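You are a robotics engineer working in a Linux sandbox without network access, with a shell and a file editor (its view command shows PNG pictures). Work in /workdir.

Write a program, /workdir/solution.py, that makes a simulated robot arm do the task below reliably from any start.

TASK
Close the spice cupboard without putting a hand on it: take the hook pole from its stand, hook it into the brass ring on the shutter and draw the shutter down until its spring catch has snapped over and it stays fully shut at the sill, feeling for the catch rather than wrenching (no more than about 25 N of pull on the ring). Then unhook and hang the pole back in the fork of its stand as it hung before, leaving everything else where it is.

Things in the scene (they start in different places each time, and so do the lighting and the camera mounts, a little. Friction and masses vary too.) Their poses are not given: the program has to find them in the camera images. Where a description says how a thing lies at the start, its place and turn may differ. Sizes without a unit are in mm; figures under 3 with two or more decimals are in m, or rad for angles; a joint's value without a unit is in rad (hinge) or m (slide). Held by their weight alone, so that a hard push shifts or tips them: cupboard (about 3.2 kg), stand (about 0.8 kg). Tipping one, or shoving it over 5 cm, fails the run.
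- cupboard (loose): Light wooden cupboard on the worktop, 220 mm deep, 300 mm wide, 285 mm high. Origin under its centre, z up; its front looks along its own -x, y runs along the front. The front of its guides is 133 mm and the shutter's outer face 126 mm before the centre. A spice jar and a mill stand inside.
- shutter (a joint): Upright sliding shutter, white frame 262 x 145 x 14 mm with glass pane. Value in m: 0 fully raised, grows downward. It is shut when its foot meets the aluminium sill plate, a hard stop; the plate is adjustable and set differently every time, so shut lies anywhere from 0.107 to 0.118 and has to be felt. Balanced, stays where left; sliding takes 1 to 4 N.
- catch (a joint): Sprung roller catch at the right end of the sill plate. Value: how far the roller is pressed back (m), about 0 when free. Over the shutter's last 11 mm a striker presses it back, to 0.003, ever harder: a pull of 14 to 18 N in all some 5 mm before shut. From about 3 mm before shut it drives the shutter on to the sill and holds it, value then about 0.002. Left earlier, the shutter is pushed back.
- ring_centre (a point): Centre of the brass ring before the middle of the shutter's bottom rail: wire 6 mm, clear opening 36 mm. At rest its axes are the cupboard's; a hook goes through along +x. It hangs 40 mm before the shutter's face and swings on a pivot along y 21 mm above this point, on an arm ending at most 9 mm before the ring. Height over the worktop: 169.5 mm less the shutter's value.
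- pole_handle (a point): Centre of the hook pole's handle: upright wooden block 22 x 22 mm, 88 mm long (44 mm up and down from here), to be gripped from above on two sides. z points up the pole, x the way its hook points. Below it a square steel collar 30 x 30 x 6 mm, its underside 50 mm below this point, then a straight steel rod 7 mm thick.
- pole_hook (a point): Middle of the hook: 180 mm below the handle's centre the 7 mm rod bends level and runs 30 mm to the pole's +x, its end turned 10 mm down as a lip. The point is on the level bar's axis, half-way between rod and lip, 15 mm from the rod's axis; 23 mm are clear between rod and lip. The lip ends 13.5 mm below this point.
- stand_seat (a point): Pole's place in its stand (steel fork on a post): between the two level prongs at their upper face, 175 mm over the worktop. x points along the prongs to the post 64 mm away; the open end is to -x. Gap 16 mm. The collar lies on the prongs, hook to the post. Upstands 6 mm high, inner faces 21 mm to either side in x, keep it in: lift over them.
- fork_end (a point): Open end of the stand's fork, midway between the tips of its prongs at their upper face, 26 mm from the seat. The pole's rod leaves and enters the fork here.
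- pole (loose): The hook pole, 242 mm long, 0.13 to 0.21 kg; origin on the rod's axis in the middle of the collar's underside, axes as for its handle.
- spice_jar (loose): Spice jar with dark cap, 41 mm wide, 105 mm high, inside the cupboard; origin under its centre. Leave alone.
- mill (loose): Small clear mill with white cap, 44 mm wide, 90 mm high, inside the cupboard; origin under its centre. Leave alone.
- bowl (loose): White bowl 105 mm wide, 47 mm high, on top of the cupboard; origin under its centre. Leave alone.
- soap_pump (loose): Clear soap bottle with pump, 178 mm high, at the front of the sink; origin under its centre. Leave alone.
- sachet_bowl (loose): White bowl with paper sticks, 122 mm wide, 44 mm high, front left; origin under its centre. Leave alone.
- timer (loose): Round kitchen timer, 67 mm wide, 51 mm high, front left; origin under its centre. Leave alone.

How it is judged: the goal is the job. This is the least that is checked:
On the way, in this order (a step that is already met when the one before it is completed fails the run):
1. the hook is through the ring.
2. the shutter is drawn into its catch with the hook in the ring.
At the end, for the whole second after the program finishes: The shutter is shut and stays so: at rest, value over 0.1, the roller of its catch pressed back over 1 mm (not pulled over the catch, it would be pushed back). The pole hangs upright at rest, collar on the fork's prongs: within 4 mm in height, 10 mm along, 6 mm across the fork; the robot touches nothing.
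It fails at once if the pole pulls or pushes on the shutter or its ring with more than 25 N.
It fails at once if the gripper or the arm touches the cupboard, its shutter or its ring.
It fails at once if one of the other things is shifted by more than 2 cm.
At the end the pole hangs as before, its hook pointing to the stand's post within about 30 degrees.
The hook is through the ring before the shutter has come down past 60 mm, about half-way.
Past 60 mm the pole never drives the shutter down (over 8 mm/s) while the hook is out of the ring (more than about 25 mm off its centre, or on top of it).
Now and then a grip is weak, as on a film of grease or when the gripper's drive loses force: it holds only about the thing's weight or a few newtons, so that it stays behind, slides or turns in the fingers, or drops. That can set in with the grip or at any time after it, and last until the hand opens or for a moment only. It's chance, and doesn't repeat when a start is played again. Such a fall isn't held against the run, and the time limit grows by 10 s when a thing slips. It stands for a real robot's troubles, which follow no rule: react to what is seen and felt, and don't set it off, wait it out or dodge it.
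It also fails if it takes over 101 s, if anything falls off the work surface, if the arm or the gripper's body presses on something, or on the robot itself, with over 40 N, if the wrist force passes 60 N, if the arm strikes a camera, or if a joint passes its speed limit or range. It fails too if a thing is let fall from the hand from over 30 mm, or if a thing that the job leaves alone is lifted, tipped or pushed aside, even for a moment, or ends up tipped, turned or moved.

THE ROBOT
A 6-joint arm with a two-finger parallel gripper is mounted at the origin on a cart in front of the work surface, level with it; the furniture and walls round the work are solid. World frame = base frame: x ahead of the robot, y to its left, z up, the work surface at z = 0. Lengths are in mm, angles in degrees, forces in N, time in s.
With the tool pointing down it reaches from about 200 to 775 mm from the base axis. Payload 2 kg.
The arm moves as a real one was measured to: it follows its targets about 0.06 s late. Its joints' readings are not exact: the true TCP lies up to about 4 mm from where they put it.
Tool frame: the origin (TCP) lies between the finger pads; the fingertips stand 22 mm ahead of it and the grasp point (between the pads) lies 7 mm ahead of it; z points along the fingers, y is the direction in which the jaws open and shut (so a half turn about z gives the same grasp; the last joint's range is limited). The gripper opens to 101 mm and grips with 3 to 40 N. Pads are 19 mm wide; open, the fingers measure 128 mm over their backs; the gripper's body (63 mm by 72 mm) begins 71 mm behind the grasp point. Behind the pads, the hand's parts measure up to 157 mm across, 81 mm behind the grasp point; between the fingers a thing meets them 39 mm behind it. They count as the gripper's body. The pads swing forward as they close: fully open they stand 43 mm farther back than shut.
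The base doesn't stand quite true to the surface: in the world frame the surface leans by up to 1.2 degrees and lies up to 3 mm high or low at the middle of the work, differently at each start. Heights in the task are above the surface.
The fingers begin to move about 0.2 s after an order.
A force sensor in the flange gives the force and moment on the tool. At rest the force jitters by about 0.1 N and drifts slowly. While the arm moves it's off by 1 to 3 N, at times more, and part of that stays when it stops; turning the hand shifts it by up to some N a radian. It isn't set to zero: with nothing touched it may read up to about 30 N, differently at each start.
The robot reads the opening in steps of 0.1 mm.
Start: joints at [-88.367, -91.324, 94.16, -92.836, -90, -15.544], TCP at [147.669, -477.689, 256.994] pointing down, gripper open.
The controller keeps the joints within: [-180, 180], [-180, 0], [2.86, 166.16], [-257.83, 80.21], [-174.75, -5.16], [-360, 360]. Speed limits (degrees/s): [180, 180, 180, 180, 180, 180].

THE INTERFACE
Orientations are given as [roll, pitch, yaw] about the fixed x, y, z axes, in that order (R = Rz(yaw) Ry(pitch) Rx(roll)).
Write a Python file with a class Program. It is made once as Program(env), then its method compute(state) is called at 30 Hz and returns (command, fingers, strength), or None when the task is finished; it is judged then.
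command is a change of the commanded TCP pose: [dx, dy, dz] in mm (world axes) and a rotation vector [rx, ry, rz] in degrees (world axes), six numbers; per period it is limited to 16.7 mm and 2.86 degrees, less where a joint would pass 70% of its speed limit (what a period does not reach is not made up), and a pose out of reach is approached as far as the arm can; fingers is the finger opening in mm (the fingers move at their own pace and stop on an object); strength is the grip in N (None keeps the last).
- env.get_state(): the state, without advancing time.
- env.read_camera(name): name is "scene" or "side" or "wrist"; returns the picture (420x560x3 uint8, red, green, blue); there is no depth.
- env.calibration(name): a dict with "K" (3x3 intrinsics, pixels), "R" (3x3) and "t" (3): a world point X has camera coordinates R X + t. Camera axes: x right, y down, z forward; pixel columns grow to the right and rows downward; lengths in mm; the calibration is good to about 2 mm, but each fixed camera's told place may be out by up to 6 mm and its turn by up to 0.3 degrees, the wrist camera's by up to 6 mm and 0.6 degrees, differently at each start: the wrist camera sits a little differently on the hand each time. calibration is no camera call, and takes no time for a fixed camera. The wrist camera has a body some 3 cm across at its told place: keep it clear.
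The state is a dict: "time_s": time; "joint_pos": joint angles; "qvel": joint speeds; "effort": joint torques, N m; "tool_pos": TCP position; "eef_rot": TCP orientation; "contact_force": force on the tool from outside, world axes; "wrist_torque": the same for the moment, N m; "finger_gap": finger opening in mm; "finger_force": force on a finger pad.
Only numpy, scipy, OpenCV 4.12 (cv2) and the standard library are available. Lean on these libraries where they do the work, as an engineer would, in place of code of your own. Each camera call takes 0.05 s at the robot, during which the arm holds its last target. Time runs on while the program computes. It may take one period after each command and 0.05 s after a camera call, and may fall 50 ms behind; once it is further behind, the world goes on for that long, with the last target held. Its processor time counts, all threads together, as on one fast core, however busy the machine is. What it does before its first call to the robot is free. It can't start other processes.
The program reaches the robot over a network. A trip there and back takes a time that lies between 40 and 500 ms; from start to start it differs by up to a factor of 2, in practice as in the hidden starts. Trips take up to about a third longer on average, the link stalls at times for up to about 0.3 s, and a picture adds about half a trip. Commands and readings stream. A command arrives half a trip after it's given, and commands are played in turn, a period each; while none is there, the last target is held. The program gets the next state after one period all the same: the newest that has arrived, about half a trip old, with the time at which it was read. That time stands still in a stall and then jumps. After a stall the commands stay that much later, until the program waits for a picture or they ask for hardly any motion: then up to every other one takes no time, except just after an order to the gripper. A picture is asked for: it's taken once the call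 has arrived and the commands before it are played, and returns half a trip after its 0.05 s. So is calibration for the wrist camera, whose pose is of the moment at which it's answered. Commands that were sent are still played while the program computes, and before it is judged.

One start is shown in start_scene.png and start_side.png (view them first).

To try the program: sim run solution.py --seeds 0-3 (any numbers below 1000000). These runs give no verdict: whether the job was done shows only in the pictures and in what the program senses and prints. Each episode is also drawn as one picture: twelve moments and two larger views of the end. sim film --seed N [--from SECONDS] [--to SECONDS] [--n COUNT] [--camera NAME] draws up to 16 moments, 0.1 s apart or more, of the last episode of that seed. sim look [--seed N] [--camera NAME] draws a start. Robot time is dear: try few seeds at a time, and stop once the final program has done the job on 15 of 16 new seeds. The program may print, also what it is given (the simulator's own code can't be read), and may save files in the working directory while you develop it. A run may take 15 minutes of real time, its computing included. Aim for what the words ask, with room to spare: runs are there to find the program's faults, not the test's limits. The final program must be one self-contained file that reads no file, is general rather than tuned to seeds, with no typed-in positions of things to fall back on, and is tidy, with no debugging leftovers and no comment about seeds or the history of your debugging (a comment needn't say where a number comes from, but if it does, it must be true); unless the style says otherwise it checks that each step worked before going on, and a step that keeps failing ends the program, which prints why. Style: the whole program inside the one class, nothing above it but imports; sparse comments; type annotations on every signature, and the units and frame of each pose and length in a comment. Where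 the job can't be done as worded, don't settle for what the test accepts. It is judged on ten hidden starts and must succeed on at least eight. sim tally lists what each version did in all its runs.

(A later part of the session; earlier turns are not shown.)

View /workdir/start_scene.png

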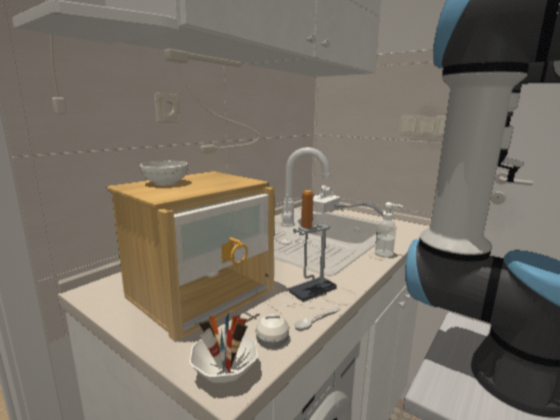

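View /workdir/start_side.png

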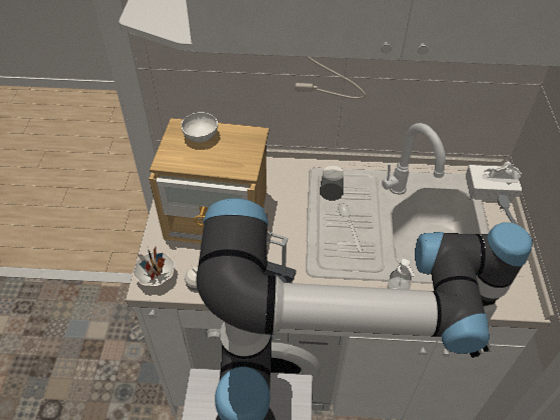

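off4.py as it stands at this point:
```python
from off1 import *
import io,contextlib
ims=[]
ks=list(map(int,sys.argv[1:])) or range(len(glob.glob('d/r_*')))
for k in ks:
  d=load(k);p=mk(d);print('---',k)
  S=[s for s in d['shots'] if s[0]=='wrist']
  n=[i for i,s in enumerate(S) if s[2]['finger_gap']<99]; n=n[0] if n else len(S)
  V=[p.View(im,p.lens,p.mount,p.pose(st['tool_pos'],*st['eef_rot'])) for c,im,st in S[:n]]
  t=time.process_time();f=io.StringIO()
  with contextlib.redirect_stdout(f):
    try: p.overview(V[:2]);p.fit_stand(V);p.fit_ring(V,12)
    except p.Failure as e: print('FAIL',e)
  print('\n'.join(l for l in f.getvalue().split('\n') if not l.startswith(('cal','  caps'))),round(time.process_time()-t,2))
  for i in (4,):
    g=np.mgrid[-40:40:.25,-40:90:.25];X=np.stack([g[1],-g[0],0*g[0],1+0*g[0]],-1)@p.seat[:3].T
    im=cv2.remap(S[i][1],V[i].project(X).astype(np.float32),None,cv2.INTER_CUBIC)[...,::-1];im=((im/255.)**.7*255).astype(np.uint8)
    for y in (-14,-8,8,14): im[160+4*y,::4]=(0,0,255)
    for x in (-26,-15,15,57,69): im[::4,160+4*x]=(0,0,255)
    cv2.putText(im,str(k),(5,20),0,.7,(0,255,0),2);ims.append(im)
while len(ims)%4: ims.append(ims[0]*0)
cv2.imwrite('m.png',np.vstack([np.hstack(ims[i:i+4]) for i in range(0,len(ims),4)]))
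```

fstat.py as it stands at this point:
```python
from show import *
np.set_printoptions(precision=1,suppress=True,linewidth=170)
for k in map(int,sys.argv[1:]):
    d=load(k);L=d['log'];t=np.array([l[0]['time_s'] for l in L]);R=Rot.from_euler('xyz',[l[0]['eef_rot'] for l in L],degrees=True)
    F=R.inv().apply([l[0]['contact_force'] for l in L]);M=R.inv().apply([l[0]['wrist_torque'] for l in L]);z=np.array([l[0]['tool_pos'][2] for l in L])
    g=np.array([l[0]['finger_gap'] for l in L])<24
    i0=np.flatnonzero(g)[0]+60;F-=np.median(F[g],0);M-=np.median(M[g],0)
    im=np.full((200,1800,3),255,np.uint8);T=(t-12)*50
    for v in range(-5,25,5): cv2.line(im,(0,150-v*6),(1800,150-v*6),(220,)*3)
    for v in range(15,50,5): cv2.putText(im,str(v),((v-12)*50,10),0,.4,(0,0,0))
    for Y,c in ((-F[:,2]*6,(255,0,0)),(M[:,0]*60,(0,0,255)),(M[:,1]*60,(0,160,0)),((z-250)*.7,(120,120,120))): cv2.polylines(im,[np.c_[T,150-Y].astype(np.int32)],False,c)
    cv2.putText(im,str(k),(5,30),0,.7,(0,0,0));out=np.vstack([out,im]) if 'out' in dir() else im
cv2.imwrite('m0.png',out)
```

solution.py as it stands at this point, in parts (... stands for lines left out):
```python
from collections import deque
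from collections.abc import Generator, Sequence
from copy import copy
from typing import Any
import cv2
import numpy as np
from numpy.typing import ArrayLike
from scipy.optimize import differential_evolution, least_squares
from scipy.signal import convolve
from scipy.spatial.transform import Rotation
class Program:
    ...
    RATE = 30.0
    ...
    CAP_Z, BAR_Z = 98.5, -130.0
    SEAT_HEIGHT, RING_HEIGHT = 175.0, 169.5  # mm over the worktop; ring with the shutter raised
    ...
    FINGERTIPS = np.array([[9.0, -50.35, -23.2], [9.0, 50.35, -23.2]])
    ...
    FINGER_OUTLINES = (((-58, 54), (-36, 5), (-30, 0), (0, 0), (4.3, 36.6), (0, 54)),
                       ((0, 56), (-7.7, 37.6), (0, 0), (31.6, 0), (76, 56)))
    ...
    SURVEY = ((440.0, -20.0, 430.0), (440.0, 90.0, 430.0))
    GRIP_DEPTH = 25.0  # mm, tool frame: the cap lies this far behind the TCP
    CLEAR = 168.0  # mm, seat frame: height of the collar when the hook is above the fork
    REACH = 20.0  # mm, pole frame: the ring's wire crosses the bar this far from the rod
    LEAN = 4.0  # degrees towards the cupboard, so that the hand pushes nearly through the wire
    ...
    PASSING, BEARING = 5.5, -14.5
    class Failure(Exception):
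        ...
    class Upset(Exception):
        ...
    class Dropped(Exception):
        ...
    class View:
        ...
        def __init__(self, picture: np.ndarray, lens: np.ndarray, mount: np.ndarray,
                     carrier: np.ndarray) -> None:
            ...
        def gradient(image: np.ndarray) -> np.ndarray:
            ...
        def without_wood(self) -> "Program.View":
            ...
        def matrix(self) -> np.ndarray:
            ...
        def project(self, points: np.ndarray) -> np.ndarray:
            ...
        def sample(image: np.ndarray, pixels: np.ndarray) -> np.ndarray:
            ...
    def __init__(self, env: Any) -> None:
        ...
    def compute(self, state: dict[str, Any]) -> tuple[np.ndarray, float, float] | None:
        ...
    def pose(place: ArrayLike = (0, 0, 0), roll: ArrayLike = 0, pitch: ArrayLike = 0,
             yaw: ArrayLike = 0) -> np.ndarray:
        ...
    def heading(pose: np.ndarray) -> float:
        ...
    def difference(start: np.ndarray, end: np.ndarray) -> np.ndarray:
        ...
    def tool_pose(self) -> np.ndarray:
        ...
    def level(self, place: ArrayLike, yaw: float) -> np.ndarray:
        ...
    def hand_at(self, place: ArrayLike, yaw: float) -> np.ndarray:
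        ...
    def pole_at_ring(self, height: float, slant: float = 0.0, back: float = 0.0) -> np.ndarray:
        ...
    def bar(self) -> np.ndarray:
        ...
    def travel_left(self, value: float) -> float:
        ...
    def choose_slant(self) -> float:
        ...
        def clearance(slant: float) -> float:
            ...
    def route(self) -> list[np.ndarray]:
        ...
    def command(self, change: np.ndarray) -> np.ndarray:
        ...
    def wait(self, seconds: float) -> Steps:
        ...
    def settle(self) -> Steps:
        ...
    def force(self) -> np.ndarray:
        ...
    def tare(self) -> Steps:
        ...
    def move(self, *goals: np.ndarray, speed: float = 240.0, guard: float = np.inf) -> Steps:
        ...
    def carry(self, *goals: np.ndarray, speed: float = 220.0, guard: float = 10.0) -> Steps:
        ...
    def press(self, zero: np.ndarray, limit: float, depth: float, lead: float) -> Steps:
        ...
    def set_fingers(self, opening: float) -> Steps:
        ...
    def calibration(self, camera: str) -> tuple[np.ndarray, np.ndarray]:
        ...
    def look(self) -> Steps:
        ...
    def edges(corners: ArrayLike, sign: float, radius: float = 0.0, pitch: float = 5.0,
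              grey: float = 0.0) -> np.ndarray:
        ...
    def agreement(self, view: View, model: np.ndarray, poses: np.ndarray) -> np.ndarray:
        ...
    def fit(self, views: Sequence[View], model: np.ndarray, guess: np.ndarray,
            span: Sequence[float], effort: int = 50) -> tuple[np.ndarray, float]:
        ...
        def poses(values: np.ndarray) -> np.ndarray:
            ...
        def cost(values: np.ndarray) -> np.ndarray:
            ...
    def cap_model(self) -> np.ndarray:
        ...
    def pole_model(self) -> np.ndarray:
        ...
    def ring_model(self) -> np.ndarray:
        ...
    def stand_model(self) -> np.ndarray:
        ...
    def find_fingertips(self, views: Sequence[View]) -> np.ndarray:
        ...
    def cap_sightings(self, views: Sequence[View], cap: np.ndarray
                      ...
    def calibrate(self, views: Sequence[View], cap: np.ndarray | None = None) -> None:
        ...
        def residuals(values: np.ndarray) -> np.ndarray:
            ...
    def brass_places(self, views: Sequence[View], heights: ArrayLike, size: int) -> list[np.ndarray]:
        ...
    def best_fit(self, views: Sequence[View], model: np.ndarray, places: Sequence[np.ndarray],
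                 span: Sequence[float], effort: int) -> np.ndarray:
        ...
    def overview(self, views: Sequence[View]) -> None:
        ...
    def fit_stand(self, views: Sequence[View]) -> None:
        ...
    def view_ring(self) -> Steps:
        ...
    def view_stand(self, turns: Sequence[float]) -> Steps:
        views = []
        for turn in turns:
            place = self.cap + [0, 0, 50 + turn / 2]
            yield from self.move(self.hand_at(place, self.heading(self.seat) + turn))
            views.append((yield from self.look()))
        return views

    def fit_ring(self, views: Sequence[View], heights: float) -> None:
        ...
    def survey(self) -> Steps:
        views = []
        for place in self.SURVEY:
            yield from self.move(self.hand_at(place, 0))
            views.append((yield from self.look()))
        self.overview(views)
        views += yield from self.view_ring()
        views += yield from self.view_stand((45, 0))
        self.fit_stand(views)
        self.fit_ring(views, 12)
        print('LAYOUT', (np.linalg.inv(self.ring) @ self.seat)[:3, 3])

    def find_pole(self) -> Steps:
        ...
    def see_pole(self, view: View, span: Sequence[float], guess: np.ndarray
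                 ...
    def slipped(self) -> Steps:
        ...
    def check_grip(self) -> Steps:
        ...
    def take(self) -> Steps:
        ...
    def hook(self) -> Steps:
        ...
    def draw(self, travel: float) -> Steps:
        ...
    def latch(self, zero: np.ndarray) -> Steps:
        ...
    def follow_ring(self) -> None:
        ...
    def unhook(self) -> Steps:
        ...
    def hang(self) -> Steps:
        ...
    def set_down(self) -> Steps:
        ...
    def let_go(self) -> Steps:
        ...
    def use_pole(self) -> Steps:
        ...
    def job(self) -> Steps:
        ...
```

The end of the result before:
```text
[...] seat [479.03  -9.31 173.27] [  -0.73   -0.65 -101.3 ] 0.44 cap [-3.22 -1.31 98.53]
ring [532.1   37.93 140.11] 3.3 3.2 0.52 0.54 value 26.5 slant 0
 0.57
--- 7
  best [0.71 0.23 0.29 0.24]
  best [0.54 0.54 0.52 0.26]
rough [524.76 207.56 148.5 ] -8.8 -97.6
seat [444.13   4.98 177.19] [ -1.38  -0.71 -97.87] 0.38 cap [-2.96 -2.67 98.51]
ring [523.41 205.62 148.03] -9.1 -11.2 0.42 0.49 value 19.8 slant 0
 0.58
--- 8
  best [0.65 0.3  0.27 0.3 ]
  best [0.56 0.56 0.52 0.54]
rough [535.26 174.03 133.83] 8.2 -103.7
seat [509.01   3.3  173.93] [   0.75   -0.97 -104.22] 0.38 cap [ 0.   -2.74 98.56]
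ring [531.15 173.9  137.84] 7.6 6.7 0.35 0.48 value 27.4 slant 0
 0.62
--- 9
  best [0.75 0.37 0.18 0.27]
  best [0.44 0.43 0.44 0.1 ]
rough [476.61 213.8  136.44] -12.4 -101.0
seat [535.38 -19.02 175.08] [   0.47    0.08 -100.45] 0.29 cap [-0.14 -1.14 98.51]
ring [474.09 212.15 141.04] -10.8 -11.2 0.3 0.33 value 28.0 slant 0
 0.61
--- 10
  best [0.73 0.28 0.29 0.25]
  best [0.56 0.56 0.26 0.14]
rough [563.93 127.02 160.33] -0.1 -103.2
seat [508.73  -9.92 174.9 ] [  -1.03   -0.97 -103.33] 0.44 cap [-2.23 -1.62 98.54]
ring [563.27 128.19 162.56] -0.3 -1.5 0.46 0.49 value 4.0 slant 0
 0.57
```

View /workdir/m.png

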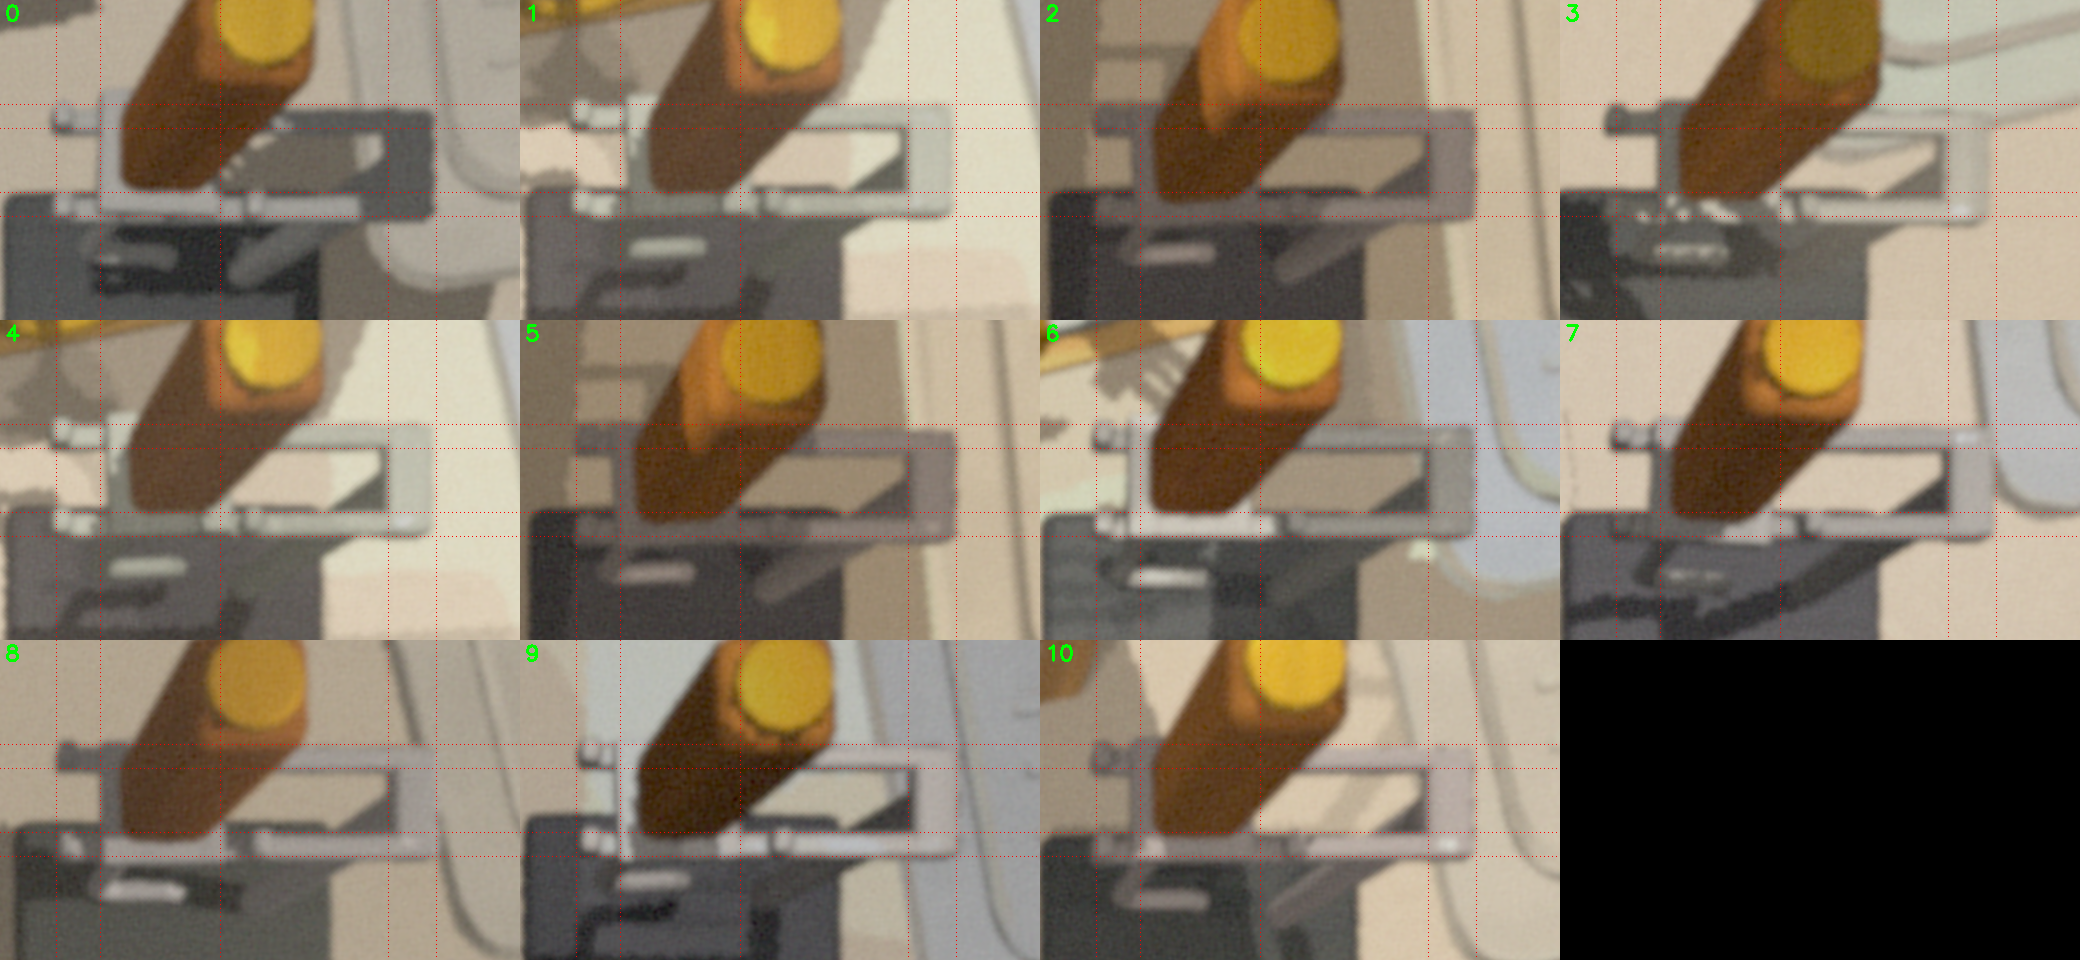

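```bash
cd /workdir; sed -i 's/-166)/-170)/g; s/self.view_stand((45, 0))/self.view_stand((45, -35, 0))/; s/50 + turn \/ 2/50 + abs(turn) \/ 2/' solution.py; python3 off4.py | grep seat; cat solution.py wrap.txt > dev.py; sim run dev.py --seeds 21-24 | grep -v -e caps -e 'calibrate [02]' -e hold -e best; python3 fstat.py -4 -3 -2 -1
```

View /workdir/m0.png

```text
seat [471.62 -23.42 176.69] [ -0.2   -0.28 -98.3 ] 0.44 cap [ 0.49  0.13 98.5 ]
seat [481.56  41.92 176.96] [   0.12   -0.74 -104.28] 0.36 cap [ 1.56 -0.03 98.49]
seat [542.26  -6.54 176.82] [  0.66  -1.35 -96.13] 0.43 cap [-1.61 -2.49 98.6 ]
seat [428.37 -65.29 171.77] [  -0.      0.54 -104.66] 0.28 cap [-0.91 -2.88 98.5 ]
seat [481.3   42.01 177.16] [   0.14   -0.51 -104.04] 0.36 cap [ 1.14  0.15 98.49]
seat [542.18  -6.09 176.95] [  0.71  -1.37 -96.29] 0.36 cap [-1.19 -2.39 98.59]
seat [478.94  -8.89 173.27] [  -0.44   -1.01 -101.13] 0.44 cap [-2.22 -0.63 98.55]
seat [444.18   5.11 177.19] [ -1.16  -1.   -98.  ] 0.38 cap [-2.33 -2.34 98.53]
seat [508.99   3.34 173.93] [   1.13   -1.19 -104.33] 0.38 cap [ 0.41 -2.07 98.57]
seat [534.84 -22.76 175.08] [   0.69    1.04 -100.07] 0.29 cap [-5.59 -0.89 98.43]
seat [508.77  -9.59 174.9 ] [  -0.69   -1.34 -103.41] 0.43 cap [-1.28 -0.99 98.55]
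seed 21: ran (45.5 s, 1.07 s of it while the program computed)
  peaks (forces smoothed over 0.04 s; joint_speed as a share of its limit): {'wrist_N': 10.78, 'joint_speed': 0.44}
  printed:
    rough [524.76 207.56 148.5 ] -8.8 -97.4
    calibrate 6 [ -1.11  -2.01  -1.1   -0.14   0.29   0.1  444.34   9.26 275.86] 1.23
    seat [444.04   5.13 177.36] [ -1.1   -0.97 -97.66] 0.38 cap [-2.47 -2.14 98.53]
    ring [523.45 205.9  147.9 ] -9.5 -11.2 0.36 0.43 value 19.4 slant 0
    LAYOUT [ -39.3  -212.88   24.92]
    ref [ 0.2   0.21 -1.59 -0.16 -0.81 -0.  ] 0.5188431143760681
      ring check [0.67 0.92] 0.4
      t=29.2 snap load 3.7 value 109.1
      t=30.3 stop load 6.2 value 112.0
      set down stop [-0.01 -0.08  0.41]
    collar [-0.04  0.22  0.23]
    Done: the shutter is latched and the pole hangs in its stand
    /workdir/d/r_013_2703_806.pkl
seed 22: ran (46.48 s, 1.2 s of it while the program computed)
  peaks (forces smoothed over 0.04 s; joint_speed as a share of its limit): {'wrist_N': 11.6, 'joint_speed': 0.45}
  printed:
    rough [530.37  38.27 141.69] 3.5 -100.6
    calibrate 7 [  0.28   1.41   2.89   0.07  -0.05  -0.09 479.77  -4.95 271.94] 0.76
    seat [478.71  -9.93 173.44] [  -0.23   -0.61 -101.18] 0.42 cap [-4.04 -0.32 98.55]
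    ring [531.86  37.98 140.53] 3.0 3.3 0.54 0.52 value 26.6 slant 0
    LAYOUT [-56.07 -45.03  32.12]
    ref [-1.57  0.27  0.74 -0.27 -0.98 -0.  ] 0.5553892850875854
      ring check [-0.46  0.68] 0.39
      t=29.3 snap load 2.1 value 105.1
      t=30.4 stop load 6.9 value 107.7
      set down stop [-0.03 -0.02  0.28]
    collar [-0.02  0.37  0.53]
    Done: the shutter is latched and the pole hangs in its stand
    /workdir/d/r_011_2704_184.pkl
seed 23: ran (78.71 s, 1.61 s of it while the program computed)
  peaks (forces smoothed over 0.04 s; joint_speed as a share of its limit): {'wrist_N': 11.34, 'joint_speed': 0.44}
  printed:
    rough [464.52 223.72 147.29] -11.6 -95.5
    calibrate 5 [ -0.07   1.65  -3.88  -0.24   0.04   0.3  538.89  -2.21 275.33] 0.82
    seat [541.15  -6.08 176.83] [  0.95  -1.41 -96.35] 0.35 cap [-1.17 -1.05 98.59]
    ring [462.02 221.95 148.97] -10.0 -9.9 0.26 0.3 value 15.3 slant 0
    LAYOUT [ 117.46 -211.68   20.78]
    ref [-0.1  -0.62  0.52  0.47 -0.42  0.  ] 0.5306676030158997
      ring check [-0.38  0.52] 0.36
    Trying again: the pole slipped in the fingers
      set down stop [-0.01  0.01  0.08]
    collar [-0.65  0.1   0.54]
    ring [461.76 221.35  76.49] -10.3 -10.0 0.38 0.43 value 87.7 slant 0
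    ref [-0.5  -0.5   1.4   0.43 -0.33  0.  ] 0.5252397060394287
      ring check [ 0.16 -0.2 ] 0.43
      t=61.4 snap load 2.2 value 102.6
      t=62.4 stop load 6.5 value 105.4
      set down stop [-0.02 -0.05  0.71]
    collar [-0.04  0.83  0.6 ]
    Done: the shutter is latched and the pole hangs in its stand
    /workdir/d/r_014_2706_660.pkl
seed 24: ran (48.63 s, 1.12 s of it while the program computed)
  peaks (forces smoothed over 0.04 s; joint_speed as a share of its limit): {'wrist_N': 11.33, 'joint_speed': 0.44}
  printed:
    rough [476.61 213.8  136.44] -12.4 -100.1
    calibrate 5 [ -4.75  -5.52   1.01  -0.02  -0.24  -0.   533.25 -18.61 273.98] 0.89
    seat [535.71 -18.68 175.48] [   0.7    -0.28 -100.99] 0.29 cap [ 0.88 -1.22 98.52]
    ring [473.68 212.18 141.84] -12.1 -11.4 0.29 0.34 value 25.8 slant 0
    LAYOUT [ 106.96 -214.13   31.31]
    ref [ 0.29 -0.49  2.97  0.57  1.2  -0.01] 0.5307578444480896
      ring check [-1.18 -0.11] 0.42
      t=31.3 snap load 0.8 value 107.3
      t=32.4 stop load 6.2 value 109.9
      set down stop [0.01 0.02 0.31]
    collar [-0.27  0.28  0.87]
    Done: the shutter is latched and the pole hangs in its stand
    /workdir/d/r_012_2707_786.pkl
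seed 21 drawn, picture: /workdir/pics/film_19_21.png
seed 22 drawn, picture: /workdir/pics/film_19_22.png
seed 23 drawn, picture: /workdir/pics/film_19_23.png
seed 24 drawn, picture: /workdir/pics/film_19_24.png
4 run
```

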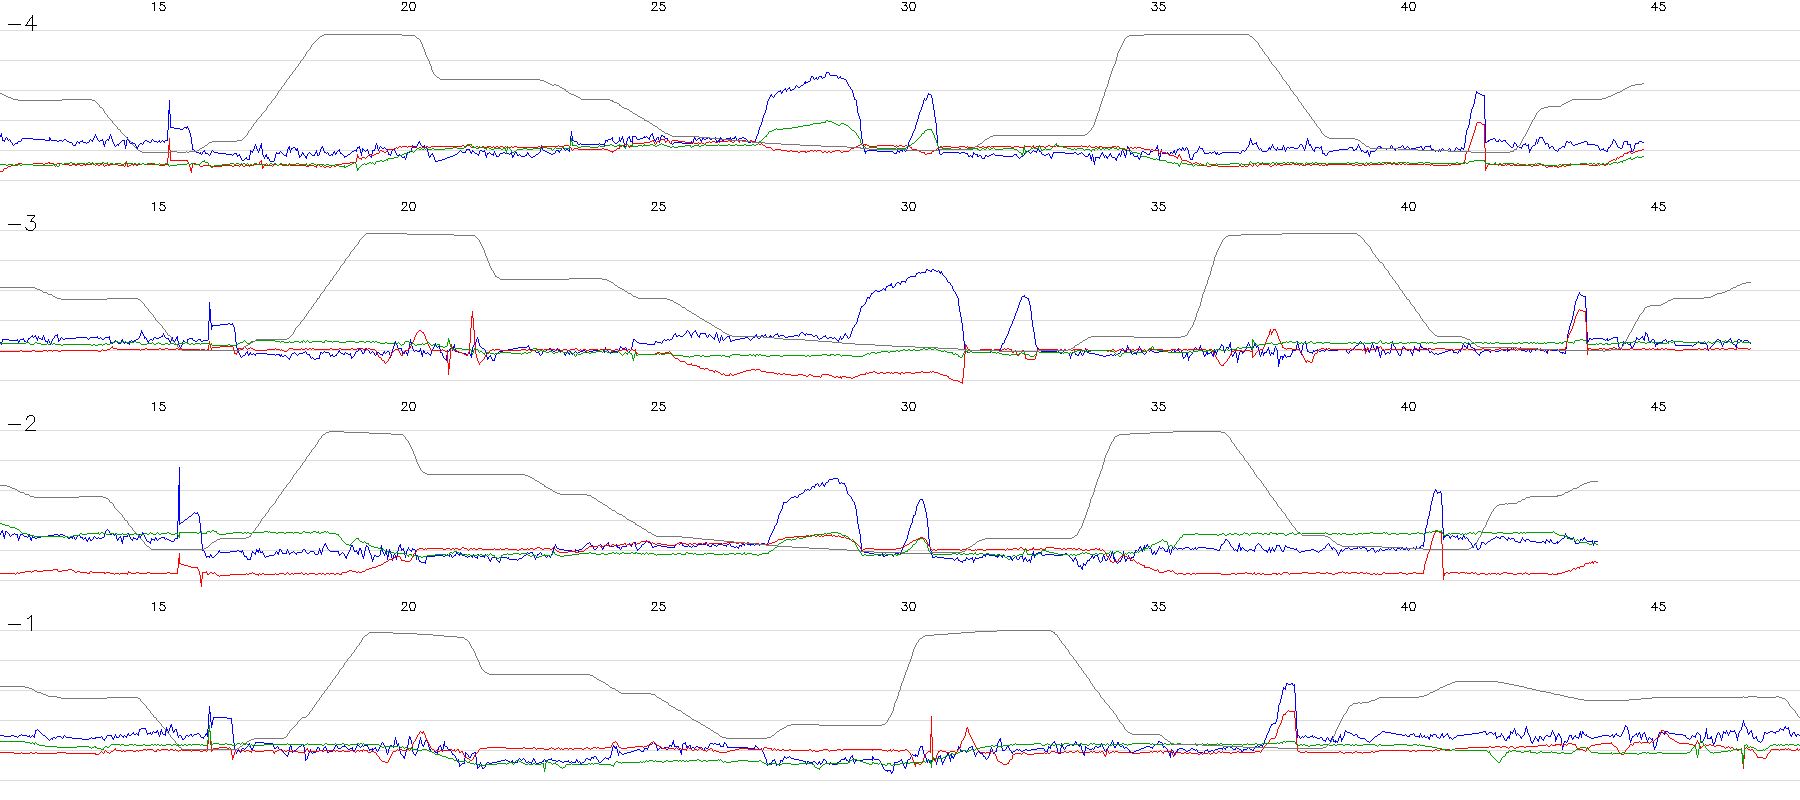

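```bash
cd /workdir; python3 show.py -1 8 16 14 40
```

View /workdir/m.png

View /workdir/m0.png

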